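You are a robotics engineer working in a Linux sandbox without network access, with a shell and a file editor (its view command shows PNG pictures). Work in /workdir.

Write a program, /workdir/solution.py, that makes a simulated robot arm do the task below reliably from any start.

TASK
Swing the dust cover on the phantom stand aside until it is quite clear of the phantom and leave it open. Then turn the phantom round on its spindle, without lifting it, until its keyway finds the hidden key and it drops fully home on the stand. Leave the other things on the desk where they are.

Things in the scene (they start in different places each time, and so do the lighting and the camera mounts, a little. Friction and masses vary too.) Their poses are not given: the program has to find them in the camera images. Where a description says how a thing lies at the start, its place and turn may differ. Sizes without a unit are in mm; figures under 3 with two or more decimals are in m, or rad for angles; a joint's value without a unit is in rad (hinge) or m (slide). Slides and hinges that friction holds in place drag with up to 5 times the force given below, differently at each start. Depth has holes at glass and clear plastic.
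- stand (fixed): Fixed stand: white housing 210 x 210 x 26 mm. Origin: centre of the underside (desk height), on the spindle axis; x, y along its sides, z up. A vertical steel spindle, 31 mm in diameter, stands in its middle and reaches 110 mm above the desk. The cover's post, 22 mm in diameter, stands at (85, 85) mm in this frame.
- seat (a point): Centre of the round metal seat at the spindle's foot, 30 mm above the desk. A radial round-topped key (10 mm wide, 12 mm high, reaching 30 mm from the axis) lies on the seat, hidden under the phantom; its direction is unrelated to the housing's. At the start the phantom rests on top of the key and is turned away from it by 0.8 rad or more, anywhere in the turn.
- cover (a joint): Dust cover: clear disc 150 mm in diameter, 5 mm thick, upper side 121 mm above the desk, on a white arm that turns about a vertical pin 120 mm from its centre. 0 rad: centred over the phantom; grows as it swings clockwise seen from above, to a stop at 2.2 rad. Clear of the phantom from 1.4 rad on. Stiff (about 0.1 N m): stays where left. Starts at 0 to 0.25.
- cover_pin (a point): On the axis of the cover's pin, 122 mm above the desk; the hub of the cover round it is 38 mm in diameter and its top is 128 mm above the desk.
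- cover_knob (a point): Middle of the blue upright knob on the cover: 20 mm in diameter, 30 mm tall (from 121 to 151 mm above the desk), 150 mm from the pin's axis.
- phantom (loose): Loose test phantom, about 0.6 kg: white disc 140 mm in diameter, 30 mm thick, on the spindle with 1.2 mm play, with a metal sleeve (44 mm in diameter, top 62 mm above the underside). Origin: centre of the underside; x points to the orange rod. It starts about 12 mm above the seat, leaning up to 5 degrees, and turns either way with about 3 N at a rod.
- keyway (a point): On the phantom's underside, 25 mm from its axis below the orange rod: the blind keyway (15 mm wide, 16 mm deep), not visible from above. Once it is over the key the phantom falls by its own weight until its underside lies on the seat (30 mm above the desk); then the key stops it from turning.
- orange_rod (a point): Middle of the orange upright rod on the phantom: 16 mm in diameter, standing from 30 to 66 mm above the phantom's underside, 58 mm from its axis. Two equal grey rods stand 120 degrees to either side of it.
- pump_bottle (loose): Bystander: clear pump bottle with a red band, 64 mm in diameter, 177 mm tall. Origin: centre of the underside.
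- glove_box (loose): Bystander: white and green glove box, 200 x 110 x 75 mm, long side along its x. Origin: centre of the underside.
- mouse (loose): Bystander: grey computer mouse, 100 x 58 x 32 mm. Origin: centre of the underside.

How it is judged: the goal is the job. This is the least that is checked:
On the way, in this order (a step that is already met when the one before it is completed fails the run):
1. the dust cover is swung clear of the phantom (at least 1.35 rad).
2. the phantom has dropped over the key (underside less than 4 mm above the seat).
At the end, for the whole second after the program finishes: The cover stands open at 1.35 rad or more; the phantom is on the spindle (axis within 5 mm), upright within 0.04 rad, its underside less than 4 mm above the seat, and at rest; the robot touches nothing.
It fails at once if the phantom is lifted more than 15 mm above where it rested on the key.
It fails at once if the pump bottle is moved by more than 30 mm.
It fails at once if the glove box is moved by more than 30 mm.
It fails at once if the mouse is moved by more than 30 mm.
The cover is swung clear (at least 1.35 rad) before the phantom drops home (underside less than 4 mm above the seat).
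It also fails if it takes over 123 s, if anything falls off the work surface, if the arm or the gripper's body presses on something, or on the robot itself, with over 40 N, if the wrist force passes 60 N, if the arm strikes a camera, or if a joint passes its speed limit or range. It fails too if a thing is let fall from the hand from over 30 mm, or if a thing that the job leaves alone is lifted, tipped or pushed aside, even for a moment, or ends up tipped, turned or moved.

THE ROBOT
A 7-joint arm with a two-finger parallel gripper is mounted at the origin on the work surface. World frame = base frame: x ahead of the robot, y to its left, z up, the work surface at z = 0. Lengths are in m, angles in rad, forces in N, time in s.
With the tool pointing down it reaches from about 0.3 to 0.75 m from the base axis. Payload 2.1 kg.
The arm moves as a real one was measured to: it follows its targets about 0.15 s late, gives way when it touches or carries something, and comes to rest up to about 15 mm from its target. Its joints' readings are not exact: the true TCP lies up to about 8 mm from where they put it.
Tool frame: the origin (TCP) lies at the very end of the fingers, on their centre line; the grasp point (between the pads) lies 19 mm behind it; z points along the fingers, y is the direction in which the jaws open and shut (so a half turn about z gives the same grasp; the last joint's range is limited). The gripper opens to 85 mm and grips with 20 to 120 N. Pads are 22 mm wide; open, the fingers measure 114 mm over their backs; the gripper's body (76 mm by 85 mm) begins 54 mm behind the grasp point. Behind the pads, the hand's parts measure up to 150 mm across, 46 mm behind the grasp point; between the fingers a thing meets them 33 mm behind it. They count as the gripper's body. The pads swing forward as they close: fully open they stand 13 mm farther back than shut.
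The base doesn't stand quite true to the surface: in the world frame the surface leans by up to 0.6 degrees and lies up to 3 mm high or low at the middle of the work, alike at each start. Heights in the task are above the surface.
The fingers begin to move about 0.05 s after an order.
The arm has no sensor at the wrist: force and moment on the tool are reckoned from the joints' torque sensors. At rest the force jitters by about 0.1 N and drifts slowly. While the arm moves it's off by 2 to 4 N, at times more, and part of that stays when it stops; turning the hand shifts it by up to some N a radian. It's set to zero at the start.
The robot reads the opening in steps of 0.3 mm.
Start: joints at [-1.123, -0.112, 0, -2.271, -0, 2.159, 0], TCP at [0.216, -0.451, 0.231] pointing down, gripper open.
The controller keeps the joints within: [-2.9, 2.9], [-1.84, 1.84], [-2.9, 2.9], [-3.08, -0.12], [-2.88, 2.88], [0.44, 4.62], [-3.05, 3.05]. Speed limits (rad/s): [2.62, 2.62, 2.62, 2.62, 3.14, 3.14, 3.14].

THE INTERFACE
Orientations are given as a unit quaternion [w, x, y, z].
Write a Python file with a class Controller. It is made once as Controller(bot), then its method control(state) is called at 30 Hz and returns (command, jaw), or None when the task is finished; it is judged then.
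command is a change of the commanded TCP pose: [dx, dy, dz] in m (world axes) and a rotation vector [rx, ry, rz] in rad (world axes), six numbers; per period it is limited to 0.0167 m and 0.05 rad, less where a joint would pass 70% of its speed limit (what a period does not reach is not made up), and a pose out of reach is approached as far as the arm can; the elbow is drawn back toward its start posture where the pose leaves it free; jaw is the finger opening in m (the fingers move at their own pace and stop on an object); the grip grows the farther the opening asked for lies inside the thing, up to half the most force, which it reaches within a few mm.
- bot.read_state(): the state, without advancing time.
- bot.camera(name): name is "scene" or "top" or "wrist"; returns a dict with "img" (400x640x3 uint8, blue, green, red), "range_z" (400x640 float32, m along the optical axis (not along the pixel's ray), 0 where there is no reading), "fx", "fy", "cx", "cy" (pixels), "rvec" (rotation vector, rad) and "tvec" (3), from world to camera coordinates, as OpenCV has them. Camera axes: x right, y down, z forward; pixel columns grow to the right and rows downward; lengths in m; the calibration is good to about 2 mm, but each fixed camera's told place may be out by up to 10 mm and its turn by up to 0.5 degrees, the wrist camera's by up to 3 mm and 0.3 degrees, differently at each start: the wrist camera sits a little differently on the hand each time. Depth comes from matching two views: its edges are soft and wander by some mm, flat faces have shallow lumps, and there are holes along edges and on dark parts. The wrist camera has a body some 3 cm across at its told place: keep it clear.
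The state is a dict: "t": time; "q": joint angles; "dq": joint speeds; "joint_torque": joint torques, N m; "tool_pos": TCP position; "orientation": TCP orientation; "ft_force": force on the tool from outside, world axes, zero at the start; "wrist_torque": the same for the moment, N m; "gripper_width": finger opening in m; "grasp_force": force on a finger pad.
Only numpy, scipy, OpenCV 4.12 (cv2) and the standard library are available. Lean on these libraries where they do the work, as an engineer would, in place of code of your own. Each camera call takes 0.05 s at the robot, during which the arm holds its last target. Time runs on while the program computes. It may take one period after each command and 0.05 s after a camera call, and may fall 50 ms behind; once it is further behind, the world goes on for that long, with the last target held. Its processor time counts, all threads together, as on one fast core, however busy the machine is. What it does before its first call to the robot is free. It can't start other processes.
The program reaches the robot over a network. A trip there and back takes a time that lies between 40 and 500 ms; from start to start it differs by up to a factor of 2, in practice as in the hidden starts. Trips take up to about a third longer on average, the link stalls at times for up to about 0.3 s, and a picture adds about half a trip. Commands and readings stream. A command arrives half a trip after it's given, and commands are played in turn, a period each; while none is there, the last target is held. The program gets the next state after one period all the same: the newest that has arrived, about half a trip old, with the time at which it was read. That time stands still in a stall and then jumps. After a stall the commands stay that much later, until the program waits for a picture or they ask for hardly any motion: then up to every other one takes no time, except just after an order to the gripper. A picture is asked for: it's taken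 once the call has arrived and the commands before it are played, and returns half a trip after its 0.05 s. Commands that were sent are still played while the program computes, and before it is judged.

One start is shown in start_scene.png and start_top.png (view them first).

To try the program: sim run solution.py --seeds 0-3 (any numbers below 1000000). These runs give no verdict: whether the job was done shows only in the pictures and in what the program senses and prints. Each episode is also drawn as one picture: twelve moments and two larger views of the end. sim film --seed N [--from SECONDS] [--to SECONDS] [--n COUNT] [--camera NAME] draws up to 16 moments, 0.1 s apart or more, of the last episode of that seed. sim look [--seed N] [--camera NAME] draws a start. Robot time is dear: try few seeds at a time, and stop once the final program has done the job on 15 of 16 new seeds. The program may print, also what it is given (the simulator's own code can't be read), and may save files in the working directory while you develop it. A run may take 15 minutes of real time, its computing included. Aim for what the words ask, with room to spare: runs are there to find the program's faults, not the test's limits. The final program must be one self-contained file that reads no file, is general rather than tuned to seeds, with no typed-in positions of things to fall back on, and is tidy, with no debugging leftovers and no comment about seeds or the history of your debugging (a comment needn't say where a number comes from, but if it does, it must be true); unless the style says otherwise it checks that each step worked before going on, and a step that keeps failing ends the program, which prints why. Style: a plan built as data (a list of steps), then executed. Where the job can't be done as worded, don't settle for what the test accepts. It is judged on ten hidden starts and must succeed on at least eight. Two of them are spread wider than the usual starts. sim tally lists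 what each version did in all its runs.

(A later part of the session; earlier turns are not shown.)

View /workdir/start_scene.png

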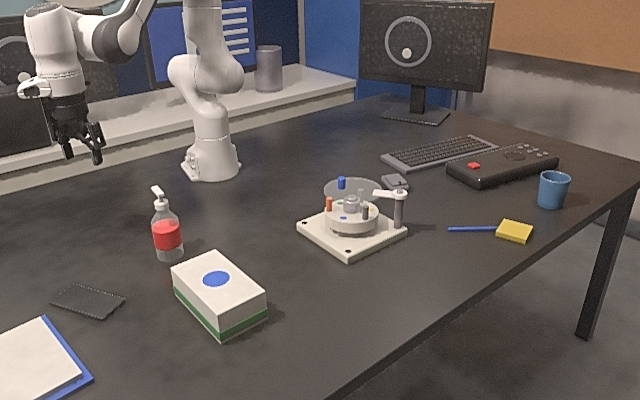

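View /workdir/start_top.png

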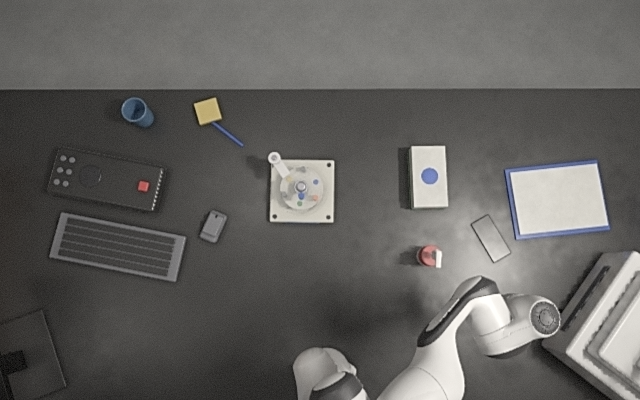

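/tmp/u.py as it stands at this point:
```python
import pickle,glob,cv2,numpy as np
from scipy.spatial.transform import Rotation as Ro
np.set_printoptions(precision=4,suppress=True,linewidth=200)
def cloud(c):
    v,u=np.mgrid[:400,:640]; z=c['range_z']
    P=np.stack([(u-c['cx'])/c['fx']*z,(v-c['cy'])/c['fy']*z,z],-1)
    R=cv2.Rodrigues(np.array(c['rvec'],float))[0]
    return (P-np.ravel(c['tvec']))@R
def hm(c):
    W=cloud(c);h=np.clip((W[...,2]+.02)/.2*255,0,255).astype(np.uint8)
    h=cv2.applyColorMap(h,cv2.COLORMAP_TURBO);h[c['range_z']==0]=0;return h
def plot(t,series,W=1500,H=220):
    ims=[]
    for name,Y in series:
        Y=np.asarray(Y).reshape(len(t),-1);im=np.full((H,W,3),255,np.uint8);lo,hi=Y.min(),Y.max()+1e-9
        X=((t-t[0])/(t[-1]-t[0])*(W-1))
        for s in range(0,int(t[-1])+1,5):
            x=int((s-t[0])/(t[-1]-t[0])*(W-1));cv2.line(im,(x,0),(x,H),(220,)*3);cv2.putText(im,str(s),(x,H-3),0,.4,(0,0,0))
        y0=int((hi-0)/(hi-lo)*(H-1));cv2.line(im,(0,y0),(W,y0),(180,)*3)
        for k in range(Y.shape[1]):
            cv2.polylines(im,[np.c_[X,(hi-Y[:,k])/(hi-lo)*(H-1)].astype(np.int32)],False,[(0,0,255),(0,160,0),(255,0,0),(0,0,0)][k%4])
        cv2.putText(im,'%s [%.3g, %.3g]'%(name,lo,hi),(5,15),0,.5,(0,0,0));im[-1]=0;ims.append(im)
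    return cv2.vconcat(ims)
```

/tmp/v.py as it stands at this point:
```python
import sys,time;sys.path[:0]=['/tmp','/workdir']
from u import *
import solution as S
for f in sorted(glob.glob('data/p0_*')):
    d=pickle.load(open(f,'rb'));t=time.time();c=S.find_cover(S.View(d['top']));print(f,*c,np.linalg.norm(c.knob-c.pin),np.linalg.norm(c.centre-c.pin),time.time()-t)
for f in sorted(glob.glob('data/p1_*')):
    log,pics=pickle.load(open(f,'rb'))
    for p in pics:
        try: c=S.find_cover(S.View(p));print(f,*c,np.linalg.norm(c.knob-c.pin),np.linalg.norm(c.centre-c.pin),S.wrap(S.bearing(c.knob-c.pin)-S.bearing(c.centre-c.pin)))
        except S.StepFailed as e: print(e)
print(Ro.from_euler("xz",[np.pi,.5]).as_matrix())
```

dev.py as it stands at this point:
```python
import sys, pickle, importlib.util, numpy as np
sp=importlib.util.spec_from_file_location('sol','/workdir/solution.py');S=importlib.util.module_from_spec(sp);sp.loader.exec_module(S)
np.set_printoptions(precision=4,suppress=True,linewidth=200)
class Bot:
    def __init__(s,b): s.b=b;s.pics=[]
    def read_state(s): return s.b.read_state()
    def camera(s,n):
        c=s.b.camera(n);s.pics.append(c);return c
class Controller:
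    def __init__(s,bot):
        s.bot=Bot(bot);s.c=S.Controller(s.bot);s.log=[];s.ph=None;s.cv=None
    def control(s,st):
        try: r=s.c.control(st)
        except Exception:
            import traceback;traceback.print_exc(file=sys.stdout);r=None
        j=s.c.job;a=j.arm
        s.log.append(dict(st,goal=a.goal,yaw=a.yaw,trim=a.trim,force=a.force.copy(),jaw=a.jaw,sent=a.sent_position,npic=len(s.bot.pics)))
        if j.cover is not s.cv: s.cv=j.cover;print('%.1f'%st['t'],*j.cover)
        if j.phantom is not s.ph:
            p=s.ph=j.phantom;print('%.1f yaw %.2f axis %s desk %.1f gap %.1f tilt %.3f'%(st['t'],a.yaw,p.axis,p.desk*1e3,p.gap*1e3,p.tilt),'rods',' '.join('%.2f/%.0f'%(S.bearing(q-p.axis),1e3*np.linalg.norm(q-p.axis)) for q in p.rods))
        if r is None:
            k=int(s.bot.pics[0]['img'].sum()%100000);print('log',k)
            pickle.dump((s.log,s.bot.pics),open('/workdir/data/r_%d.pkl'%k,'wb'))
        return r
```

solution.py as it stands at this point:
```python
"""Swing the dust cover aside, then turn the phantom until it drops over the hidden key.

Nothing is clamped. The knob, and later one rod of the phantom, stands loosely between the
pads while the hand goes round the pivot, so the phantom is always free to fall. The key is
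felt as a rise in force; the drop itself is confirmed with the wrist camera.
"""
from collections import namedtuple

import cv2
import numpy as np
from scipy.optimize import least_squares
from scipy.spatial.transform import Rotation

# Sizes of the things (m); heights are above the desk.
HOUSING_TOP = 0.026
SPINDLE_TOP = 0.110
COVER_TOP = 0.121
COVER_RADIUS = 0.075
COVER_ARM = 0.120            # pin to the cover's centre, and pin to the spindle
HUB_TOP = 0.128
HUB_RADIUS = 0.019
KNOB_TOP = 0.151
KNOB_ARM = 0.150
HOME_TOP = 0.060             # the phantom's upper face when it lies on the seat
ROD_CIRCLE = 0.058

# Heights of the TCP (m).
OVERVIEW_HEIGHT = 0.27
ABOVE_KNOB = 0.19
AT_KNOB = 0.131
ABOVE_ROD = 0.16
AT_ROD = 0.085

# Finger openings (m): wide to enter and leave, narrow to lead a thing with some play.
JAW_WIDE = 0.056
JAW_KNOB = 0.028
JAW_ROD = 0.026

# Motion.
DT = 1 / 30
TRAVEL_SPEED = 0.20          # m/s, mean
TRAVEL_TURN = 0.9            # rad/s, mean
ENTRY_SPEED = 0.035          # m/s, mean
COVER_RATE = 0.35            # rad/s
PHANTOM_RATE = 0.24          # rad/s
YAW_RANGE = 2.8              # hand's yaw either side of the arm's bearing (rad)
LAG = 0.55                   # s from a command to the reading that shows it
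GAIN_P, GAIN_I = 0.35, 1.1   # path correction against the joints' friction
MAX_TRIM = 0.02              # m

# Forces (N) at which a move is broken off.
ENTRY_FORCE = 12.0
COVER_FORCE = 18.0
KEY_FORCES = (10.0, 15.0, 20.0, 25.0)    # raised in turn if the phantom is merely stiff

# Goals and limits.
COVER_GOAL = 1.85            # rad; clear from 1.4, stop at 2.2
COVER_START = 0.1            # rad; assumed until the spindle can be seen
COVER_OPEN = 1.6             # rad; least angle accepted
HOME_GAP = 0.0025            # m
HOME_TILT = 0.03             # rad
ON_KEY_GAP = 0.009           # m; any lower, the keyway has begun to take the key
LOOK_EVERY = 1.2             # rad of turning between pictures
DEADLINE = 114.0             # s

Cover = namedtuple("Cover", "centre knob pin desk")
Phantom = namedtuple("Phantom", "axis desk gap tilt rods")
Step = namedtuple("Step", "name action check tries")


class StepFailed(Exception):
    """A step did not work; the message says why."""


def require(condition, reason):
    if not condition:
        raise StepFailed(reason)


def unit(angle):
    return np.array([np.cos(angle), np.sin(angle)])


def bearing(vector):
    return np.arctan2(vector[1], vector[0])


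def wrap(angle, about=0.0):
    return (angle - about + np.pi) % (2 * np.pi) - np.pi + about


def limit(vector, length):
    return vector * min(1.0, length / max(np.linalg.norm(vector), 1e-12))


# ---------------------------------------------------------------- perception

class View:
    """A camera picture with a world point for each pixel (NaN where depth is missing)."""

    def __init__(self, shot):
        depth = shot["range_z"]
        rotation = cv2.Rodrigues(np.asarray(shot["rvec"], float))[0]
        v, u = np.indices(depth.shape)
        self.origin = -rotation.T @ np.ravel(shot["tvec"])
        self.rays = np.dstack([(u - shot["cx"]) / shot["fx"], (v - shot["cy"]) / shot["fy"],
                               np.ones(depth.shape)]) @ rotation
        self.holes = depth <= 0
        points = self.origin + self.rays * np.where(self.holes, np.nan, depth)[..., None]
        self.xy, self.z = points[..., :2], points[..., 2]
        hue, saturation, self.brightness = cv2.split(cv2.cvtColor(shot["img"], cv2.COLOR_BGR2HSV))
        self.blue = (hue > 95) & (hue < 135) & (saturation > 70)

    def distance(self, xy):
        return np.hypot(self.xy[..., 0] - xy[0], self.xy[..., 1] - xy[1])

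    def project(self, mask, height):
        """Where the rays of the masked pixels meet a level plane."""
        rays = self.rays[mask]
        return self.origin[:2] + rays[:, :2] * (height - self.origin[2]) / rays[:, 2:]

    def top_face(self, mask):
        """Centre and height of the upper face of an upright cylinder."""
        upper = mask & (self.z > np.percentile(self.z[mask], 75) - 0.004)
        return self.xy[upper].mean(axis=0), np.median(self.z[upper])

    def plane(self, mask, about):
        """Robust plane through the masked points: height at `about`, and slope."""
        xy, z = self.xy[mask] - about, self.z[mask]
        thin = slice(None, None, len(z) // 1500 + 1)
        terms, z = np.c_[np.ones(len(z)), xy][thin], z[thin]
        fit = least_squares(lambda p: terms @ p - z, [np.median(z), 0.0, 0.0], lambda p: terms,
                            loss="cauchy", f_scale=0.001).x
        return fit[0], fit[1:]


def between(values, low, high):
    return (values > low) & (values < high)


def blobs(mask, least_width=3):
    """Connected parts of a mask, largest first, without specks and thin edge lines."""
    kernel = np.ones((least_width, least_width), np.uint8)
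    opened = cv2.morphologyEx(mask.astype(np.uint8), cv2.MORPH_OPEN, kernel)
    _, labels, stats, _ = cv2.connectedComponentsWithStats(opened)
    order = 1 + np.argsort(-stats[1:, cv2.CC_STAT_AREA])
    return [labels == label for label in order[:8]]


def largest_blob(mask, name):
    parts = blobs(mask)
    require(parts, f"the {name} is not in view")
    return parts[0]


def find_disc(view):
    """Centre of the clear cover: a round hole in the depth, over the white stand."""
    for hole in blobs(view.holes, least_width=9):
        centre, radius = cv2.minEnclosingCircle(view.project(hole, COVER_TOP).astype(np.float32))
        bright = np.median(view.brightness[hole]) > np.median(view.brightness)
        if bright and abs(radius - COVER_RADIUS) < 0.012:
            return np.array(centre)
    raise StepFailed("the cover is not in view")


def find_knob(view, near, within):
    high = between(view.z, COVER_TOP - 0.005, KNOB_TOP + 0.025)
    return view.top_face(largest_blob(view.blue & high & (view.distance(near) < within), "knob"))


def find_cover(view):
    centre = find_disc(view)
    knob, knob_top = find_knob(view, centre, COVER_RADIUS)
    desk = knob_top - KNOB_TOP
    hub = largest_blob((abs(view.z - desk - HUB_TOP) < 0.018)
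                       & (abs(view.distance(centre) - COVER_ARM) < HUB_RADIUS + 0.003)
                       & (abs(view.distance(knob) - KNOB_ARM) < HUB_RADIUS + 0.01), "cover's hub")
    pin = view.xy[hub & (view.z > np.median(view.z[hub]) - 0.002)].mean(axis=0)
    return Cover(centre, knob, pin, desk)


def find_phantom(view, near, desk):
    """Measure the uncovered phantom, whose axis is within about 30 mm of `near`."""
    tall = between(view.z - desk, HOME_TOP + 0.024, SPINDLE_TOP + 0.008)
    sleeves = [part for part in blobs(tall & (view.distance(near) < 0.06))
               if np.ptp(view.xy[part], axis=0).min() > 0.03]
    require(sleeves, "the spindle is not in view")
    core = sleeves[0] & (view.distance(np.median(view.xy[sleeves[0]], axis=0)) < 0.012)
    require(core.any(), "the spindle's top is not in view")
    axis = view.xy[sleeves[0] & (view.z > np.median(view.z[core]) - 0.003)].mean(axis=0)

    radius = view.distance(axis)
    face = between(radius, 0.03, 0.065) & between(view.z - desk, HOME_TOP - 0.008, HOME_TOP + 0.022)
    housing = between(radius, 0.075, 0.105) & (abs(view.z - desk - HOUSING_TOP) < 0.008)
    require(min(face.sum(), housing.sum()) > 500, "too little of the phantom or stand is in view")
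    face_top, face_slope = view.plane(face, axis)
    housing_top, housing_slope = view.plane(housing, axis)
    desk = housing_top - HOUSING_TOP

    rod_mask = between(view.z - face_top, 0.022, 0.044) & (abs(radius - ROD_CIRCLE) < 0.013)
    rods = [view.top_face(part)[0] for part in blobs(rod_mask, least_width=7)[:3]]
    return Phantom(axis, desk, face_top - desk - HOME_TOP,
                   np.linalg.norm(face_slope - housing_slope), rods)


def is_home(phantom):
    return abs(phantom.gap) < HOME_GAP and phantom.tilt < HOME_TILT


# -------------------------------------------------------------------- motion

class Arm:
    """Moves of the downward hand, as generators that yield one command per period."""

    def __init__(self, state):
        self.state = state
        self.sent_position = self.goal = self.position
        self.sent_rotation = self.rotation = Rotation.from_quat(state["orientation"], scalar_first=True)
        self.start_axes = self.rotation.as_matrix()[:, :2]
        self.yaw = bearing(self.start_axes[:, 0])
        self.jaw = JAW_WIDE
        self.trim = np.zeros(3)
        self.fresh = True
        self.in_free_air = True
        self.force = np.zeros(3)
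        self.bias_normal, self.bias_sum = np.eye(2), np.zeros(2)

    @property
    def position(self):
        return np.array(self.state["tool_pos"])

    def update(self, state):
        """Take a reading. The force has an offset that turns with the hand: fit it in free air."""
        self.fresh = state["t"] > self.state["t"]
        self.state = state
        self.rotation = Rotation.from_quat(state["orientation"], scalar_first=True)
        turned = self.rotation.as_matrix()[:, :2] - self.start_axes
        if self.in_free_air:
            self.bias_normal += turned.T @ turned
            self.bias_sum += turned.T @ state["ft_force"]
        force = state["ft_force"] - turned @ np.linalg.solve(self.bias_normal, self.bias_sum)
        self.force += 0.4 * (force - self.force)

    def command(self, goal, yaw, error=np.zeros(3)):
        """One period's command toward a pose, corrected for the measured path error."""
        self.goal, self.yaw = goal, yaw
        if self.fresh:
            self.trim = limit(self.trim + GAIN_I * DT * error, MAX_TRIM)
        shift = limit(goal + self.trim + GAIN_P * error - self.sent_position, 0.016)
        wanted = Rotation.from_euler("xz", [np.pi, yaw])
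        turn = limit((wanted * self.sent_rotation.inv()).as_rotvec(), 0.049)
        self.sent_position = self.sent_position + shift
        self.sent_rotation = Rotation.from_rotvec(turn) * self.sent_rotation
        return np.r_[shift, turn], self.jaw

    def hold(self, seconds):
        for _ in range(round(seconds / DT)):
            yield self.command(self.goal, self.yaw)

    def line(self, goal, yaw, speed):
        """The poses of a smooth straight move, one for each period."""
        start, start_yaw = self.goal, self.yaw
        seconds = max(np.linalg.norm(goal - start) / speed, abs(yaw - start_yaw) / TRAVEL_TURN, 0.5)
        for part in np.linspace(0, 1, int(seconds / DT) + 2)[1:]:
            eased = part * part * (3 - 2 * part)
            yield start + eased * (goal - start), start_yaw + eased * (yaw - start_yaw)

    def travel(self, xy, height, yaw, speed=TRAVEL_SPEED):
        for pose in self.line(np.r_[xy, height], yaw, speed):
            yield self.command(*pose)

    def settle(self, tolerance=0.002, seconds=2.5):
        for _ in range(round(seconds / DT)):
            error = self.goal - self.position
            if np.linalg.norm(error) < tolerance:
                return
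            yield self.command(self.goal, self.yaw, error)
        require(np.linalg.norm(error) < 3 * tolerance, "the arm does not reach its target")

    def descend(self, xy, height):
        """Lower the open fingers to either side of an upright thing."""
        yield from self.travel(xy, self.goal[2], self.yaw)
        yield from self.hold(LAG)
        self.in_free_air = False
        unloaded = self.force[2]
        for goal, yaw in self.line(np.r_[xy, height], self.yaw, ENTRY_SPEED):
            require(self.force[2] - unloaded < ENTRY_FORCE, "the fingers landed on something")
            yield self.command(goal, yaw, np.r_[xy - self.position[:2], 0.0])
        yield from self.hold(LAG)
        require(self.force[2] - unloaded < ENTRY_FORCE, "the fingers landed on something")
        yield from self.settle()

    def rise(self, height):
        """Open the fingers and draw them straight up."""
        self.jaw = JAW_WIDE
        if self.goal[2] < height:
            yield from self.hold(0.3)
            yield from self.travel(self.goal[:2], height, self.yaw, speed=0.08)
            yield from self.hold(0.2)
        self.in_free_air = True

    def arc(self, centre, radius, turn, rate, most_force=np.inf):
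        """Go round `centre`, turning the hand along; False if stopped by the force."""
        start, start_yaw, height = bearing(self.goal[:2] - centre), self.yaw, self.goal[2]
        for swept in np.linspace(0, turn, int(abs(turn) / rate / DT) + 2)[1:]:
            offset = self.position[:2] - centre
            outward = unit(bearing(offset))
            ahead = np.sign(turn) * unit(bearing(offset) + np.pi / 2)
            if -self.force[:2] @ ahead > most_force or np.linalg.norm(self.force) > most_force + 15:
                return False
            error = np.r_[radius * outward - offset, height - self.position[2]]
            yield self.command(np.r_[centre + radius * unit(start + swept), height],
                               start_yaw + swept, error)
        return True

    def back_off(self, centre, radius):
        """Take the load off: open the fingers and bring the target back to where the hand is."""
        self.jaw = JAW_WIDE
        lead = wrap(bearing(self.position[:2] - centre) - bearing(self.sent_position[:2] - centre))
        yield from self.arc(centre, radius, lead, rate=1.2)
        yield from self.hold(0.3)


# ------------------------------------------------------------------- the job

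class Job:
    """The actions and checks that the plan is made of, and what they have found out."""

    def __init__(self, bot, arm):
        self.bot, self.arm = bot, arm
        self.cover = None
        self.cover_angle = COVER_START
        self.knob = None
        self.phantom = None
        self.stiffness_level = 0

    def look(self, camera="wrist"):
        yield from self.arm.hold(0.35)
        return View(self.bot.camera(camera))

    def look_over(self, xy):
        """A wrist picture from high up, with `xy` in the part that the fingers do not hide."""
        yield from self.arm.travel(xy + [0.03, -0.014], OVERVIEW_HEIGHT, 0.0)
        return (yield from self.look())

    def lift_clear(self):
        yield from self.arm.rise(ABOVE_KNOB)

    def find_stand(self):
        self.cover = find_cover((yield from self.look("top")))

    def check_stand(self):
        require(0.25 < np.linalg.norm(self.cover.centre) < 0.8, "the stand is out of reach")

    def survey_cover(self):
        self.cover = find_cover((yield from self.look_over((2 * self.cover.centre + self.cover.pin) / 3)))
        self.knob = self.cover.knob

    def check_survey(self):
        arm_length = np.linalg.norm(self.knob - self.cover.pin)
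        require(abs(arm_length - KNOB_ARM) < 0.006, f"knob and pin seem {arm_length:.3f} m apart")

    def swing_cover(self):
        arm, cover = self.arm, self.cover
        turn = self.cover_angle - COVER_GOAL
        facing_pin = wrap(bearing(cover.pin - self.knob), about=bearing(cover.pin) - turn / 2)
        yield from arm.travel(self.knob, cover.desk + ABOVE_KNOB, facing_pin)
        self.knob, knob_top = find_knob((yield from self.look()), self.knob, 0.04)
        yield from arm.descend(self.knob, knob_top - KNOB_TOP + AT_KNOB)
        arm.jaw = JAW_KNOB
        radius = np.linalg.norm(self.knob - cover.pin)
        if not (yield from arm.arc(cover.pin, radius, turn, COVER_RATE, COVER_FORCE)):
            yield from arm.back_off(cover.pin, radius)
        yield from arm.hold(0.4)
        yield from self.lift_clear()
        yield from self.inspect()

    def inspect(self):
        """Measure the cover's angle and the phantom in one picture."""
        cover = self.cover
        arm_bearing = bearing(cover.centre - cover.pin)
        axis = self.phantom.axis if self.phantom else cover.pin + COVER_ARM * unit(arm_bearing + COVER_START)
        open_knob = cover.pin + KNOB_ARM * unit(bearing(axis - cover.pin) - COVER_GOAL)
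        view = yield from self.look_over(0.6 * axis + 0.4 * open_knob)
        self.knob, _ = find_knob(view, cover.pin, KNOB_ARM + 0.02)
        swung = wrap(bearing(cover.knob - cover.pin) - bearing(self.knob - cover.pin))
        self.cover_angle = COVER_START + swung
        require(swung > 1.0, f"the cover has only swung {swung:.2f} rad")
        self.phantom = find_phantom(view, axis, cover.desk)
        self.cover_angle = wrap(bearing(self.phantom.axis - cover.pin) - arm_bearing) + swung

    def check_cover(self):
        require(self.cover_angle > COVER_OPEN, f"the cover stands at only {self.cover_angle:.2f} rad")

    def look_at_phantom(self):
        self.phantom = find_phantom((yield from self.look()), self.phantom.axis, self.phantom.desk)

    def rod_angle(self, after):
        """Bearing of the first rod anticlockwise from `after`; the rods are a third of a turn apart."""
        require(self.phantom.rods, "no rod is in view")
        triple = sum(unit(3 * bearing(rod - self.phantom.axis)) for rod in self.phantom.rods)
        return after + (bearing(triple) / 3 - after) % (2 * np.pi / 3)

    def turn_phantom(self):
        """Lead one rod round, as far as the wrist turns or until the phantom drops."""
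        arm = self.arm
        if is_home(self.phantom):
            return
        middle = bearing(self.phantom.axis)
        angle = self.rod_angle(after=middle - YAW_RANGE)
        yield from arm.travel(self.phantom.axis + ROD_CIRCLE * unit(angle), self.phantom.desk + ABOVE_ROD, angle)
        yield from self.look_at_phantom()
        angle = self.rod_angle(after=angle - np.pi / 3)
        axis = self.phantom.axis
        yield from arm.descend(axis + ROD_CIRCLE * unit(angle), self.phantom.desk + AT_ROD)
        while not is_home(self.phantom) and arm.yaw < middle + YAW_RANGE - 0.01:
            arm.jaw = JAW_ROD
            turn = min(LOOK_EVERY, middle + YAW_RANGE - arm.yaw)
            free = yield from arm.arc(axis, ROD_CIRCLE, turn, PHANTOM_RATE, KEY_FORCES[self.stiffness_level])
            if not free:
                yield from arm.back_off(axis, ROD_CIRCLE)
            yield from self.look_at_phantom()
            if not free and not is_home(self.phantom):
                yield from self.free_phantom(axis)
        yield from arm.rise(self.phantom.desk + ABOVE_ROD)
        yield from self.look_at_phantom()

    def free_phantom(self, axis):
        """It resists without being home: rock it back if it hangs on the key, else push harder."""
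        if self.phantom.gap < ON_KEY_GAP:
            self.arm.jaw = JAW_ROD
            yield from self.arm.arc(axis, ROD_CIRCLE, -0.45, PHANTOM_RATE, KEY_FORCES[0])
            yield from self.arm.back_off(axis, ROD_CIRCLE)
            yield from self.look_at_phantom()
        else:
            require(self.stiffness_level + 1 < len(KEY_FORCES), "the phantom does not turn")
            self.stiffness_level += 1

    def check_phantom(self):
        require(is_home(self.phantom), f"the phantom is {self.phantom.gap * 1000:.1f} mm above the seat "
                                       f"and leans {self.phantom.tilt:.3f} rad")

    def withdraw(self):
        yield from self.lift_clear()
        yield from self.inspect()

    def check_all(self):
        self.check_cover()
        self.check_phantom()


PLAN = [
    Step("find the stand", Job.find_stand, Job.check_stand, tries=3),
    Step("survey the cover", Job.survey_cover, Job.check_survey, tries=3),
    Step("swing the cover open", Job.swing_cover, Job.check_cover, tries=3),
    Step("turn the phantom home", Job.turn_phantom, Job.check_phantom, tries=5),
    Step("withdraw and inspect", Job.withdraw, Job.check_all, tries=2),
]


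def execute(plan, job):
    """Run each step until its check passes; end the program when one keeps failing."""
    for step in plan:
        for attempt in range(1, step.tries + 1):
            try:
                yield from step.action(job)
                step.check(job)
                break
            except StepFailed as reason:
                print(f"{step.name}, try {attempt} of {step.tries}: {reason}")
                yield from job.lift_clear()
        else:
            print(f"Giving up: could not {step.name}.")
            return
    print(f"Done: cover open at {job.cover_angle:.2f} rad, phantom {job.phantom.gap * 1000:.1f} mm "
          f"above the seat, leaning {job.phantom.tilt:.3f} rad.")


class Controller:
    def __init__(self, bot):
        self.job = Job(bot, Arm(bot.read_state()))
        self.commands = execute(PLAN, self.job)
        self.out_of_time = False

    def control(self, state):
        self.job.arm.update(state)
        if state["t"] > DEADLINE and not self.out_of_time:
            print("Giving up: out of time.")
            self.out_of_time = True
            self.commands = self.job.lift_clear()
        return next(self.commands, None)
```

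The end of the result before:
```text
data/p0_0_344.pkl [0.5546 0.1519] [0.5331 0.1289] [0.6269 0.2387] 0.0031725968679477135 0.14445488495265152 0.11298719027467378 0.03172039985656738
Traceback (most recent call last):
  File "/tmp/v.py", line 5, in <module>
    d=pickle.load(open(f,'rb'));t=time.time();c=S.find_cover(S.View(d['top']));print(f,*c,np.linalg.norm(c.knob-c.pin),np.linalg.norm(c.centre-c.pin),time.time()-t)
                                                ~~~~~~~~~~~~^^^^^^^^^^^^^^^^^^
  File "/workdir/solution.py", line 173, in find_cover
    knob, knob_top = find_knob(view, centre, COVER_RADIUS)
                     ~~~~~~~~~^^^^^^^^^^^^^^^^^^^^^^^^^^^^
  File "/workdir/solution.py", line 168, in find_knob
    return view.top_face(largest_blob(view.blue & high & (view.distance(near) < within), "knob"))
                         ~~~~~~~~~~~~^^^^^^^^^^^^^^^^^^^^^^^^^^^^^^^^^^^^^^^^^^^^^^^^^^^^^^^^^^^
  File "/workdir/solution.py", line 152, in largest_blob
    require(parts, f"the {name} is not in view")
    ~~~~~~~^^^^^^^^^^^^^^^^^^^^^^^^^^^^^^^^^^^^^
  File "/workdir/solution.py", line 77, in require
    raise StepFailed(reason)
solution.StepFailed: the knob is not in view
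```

```bash
cd /workdir; python3 - <<'E'
s=open('solution.py').read()
a=s.index('def find_cover(view):');b=s.index('def find_phantom')
s=s[:a]+'''def find_pin(view, disc_centre):
    ring = abs(view.distance(disc_centre) - COVER_ARM) < HUB_RADIUS + 0.003
    hub = largest_blob(ring & (abs(view.z - HUB_TOP) < 0.025), "cover's hub")
    return view.xy[hub & (view.z > np.median(view.z[hub]) - 0.002)].mean(axis=0)


def find_cover(view):
    centre = find_disc(view)
    knob, knob_top = find_knob(view, centre, COVER_RADIUS)
    return Cover(centre, knob, find_pin(view, centre), knob_top - KNOB_TOP)


'''+s[b:]
s=s.replace('''        self.cover = find_cover((yield from self.look("top")))
''','''        view = yield from self.look("top")
        centre = find_disc(view)
        self.site = (2 * centre + find_pin(view, centre)) / 3
''').replace("np.linalg.norm(self.cover.centre) < 0.8","np.linalg.norm(self.site) < 0.8").replace("self.look_over((2 * self.cover.centre + self.cover.pin) / 3)","self.look_over(self.site)").replace("        self.cover = None\n","        self.site = None\n        self.cover = None\n")
open('solution.py','w').write(s)
E
cat > /tmp/v.py <<'E'
import sys,time;sys.path[:0]=['/tmp','/workdir']
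from u import *
import solution as S
for f in sorted(glob.glob('data/p0_*')):
    d=pickle.load(open(f,'rb'));v=S.View(d['top']);c=S.find_disc(v);p=S.find_pin(v,c);print(f,c,p,np.linalg.norm(c-p))
for f in sorted(glob.glob('data/p1_*')):
    log,pics=pickle.load(open(f,'rb'))
    for p in pics[1:]:
        try: c=S.find_cover(S.View(p));print(f,*c,np.linalg.norm(c.knob-c.pin),np.linalg.norm(c.centre-c.pin),S.wrap(S.bearing(c.knob-c.pin)-S.bearing(c.centre-c.pin)))
        except S.StepFailed as e: print(e)
print(Ro.from_euler("xz",[np.pi,.5]).as_matrix())
E
python3 /tmp/v.py
```

```text
data/p0_0_344.pkl [0.5546 0.1519] [0.6267 0.2383] 0.11256018386615904
data/p0_1_44.pkl [ 0.5611 -0.066 ] [0.6579 0.0007] 0.117551153906622
data/p0_2_550.pkl [ 0.4511 -0.0991] [ 0.5553 -0.0535] 0.1137495260515405
data/p0_3_796.pkl [0.6017 0.0216] [0.7125 0.0537] 0.11531581486130069
data/p0_4_835.pkl [0.4508 0.1009] [0.5563 0.1513] 0.11686570957121
data/p0_5_352.pkl [0.5076 0.0109] [0.6183 0.0504] 0.11756857890161937
data/p1_344.pkl [0.5718 0.1336] [0.5494 0.1122] [0.6466 0.223 ] 0.0056951175759962225 0.14743445954713744 0.11660496910015551 -0.02353569917508125
data/p1_344.pkl [0.5706 0.1329] [0.5487 0.1128] [0.6453 0.2124] 0.005471844882484839 0.1387881181505074 0.10907240850641214 -0.01570607137967217
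the cover's hub is not in view
data/p1_344.pkl [0.5677 0.1377] [0.5467 0.1148] [0.6388 0.2209] 0.0064472730344051765 0.14052124935934732 0.1094297867188163 -0.0077733486958875275
data/p1_550.pkl [ 0.4484 -0.1028] [ 0.4195 -0.1137] [ 0.5546 -0.0547] 0.004689635089650507 0.14751797941416198 0.11661285636159809 -0.013668778826871897
data/p1_550.pkl [ 0.4478 -0.1023] [ 0.4193 -0.113 ] [ 0.5544 -0.0543] 0.0039853211774820985 0.14725974510210113 0.11692980647387444 -0.013021032057656257
the cover's hub is not in view
data/p1_550.pkl [ 0.442  -0.1039] [ 0.4144 -0.1157] [ 0.5395 -0.0498] 0.005365946959277529 0.1414249638218583 0.11148989975709772 -0.022233681694101115
[[ 0.8776  0.4794  0.    ]
 [ 0.4794 -0.8776 -0.    ]
 [-0.      0.     -1.    ]]
```

```bash
cd /workdir; python3 - <<'E'
s=open('solution.py').read()
s=s.replace('''def find_pin(view, disc_centre):
''','''def find_pin(view, disc_centre):
    """The head of the pin, which is the highest part of the hub."""
''').replace("view.z > np.median(view.z[hub]) - 0.002","view.z > np.percentile(view.z[hub], 93) - 0.002")
open('solution.py','w').write(s)
E
python3 /tmp/v.py; sim run dev.py --seeds 1
```

```text
data/p0_0_344.pkl [0.5546 0.1519] [0.6283 0.2368] 0.1124666760704301
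data/p0_1_44.pkl [ 0.5611 -0.066 ] [0.659  0.0024] 0.11941060281037028
data/p0_2_550.pkl [ 0.4511 -0.0991] [ 0.5548 -0.05  ] 0.11466564434459905
data/p0_3_796.pkl [0.6017 0.0216] [0.7144 0.0536] 0.11709568798162542
data/p0_4_835.pkl [0.4508 0.1009] [0.5559 0.1516] 0.11668639268099036
data/p0_5_352.pkl [0.5076 0.0109] [0.6199 0.0503] 0.11904966754948121
data/p1_344.pkl [0.5718 0.1336] [0.5494 0.1122] [0.6486 0.2247] 0.0056951175759962225 0.15005529401471504 0.11921679809682878 -0.02238935153365862
data/p1_344.pkl [0.5706 0.1329] [0.5487 0.1128] [0.6462 0.2127] 0.005471844882484839 0.13966306879893442 0.10994072622492755 -0.014748627059259167
the cover's hub is not in view
data/p1_344.pkl [0.5677 0.1377] [0.5467 0.1148] [0.6406 0.2212] 0.0064472730344051765 0.14195798800727266 0.11085920597797194 -0.005487938225257505
data/p1_550.pkl [ 0.4484 -0.1028] [ 0.4195 -0.1137] [ 0.5565 -0.0544] 0.004689635089650507 0.149276497235517 0.11836461648380255 -0.012580093698788986
data/p1_550.pkl [ 0.4478 -0.1023] [ 0.4193 -0.113 ] [ 0.5563 -0.0545] 0.0039853211774820985 0.14893416130340595 0.11859325984325836 -0.011297410099863736
the cover's hub is not in view
data/p1_550.pkl [ 0.442  -0.1039] [ 0.4144 -0.1157] [ 0.5399 -0.0495] 0.005365946959277529 0.1419462704147987 0.11201345737136124 -0.022331487832080832
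[[ 0.8776  0.4794  0.    ]
 [ 0.4794 -0.8776 -0.    ]
 [-0.      0.     -1.    ]]
seed 1: ran (48.46 s, 0.13 s of it while the program computed)
  peaks (forces smoothed over 0.04 s; joint_speed as a share of its limit): {'wrist_N': 9.54, 'joint_speed': 0.51}
  printed:
    4.6 [0.5712 0.1333] [0.5495 0.1124] [0.649  0.2247] 0.005389801473338479
    17.8 yaw -0.00 axis [0.5927 0.1191] desk 6.2 gap 10.5 tilt 0.068 rods -1.20/56 0.95/57 3.01/58
    19.8 yaw -1.18 axis [0.5917 0.1173] desk 5.7 gap 10.6 tilt 0.068 rods 0.94/56 3.02/58 -1.20/56
    29.3 yaw 0.03 axis [0.5916 0.1188] desk 5.5 gap 11.0 tilt 0.046 rods -0.16/55 1.98/58 0.34/54
    35.0 yaw 1.23 axis [0.5914 0.1202] desk 6.0 gap 10.5 tilt 0.054 rods 1.04/55 -3.09/58 -0.98/54
    40.5 yaw 2.01 axis [0.5905 0.1205] desk 6.5 gap 0.2 tilt 0.001 rods -0.12/56 -2.22/58 1.98/57
    42.8 yaw 2.01 axis [0.5916 0.1206] desk 6.6 gap 0.3 tilt 0.001 rods -0.14/56 -2.22/58 1.99/56
    Done: cover open at 1.94 rad, phantom 0.3 mm above the seat, leaning 0.001 rad.
    46.7 yaw 0.00 axis [0.5927 0.1193] desk 6.4 gap 0.3 tilt 0.001 rods -2.20/59 -0.15/57 1.98/56
    log 9078
seed 1 drawn, picture: /workdir/pics/film_9_1.png
1 run
```

```bash
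cd /workdir; cat > /tmp/p.py <<'E'
import sys,time;sys.path[:0]=['/tmp','/workdir']
from u import *
import solution as S
log,pics=pickle.load(open('data/r_%s.pkl'%sys.argv[1],'rb'))
g=lambda k:np.array([l[k] for l in log])
t=g('t');R=Ro.from_quat(g('orientation'),scalar_first=True).as_matrix()
ft=np.einsum('nij,ni->nj',R,g('force'));e=np.einsum('nij,ni->nj',R,g('tool_pos')-g('goal'))*1e3
ph=S.find_phantom(S.View(pics[-1]),g('goal')[np.argmin(g('goal')[:,2]):][:,:2][g('goal')[np.argmin(g('goal')[:,2]):][:,2]<.1].mean(0)*0+np.array(eval(sys.argv[2])),.005)
r=np.linalg.norm(g('tool_pos')[:,:2]-ph.axis,axis=1)*1e3-58
cv2.imwrite('/tmp/y.png',plot(t,[('F tool',ft),('err tool',np.clip(e,-25,25)),('rad',np.clip(r,-10,10)),('z',np.clip(np.c_[g('tool_pos')[:,2],g('goal')[:,2]],0,.17)),('trim',g('trim')*1e3),('jaw',np.c_[g('gripper_width'),g('jaw')])]))
ims=[c['img'] for c in pics[1:]][:12]
while len(ims)%3: ims.append(ims[0]*0)
cv2.imwrite('/tmp/z.png',cv2.vconcat([cv2.hconcat(ims[i:i+3]) for i in range(0,len(ims),3)]))
E
python3 /tmp/p.py 9078 0.59,0.12
```

View /tmp/y.png

View /tmp/z.png

View /workdir/pics/film_9_1.png

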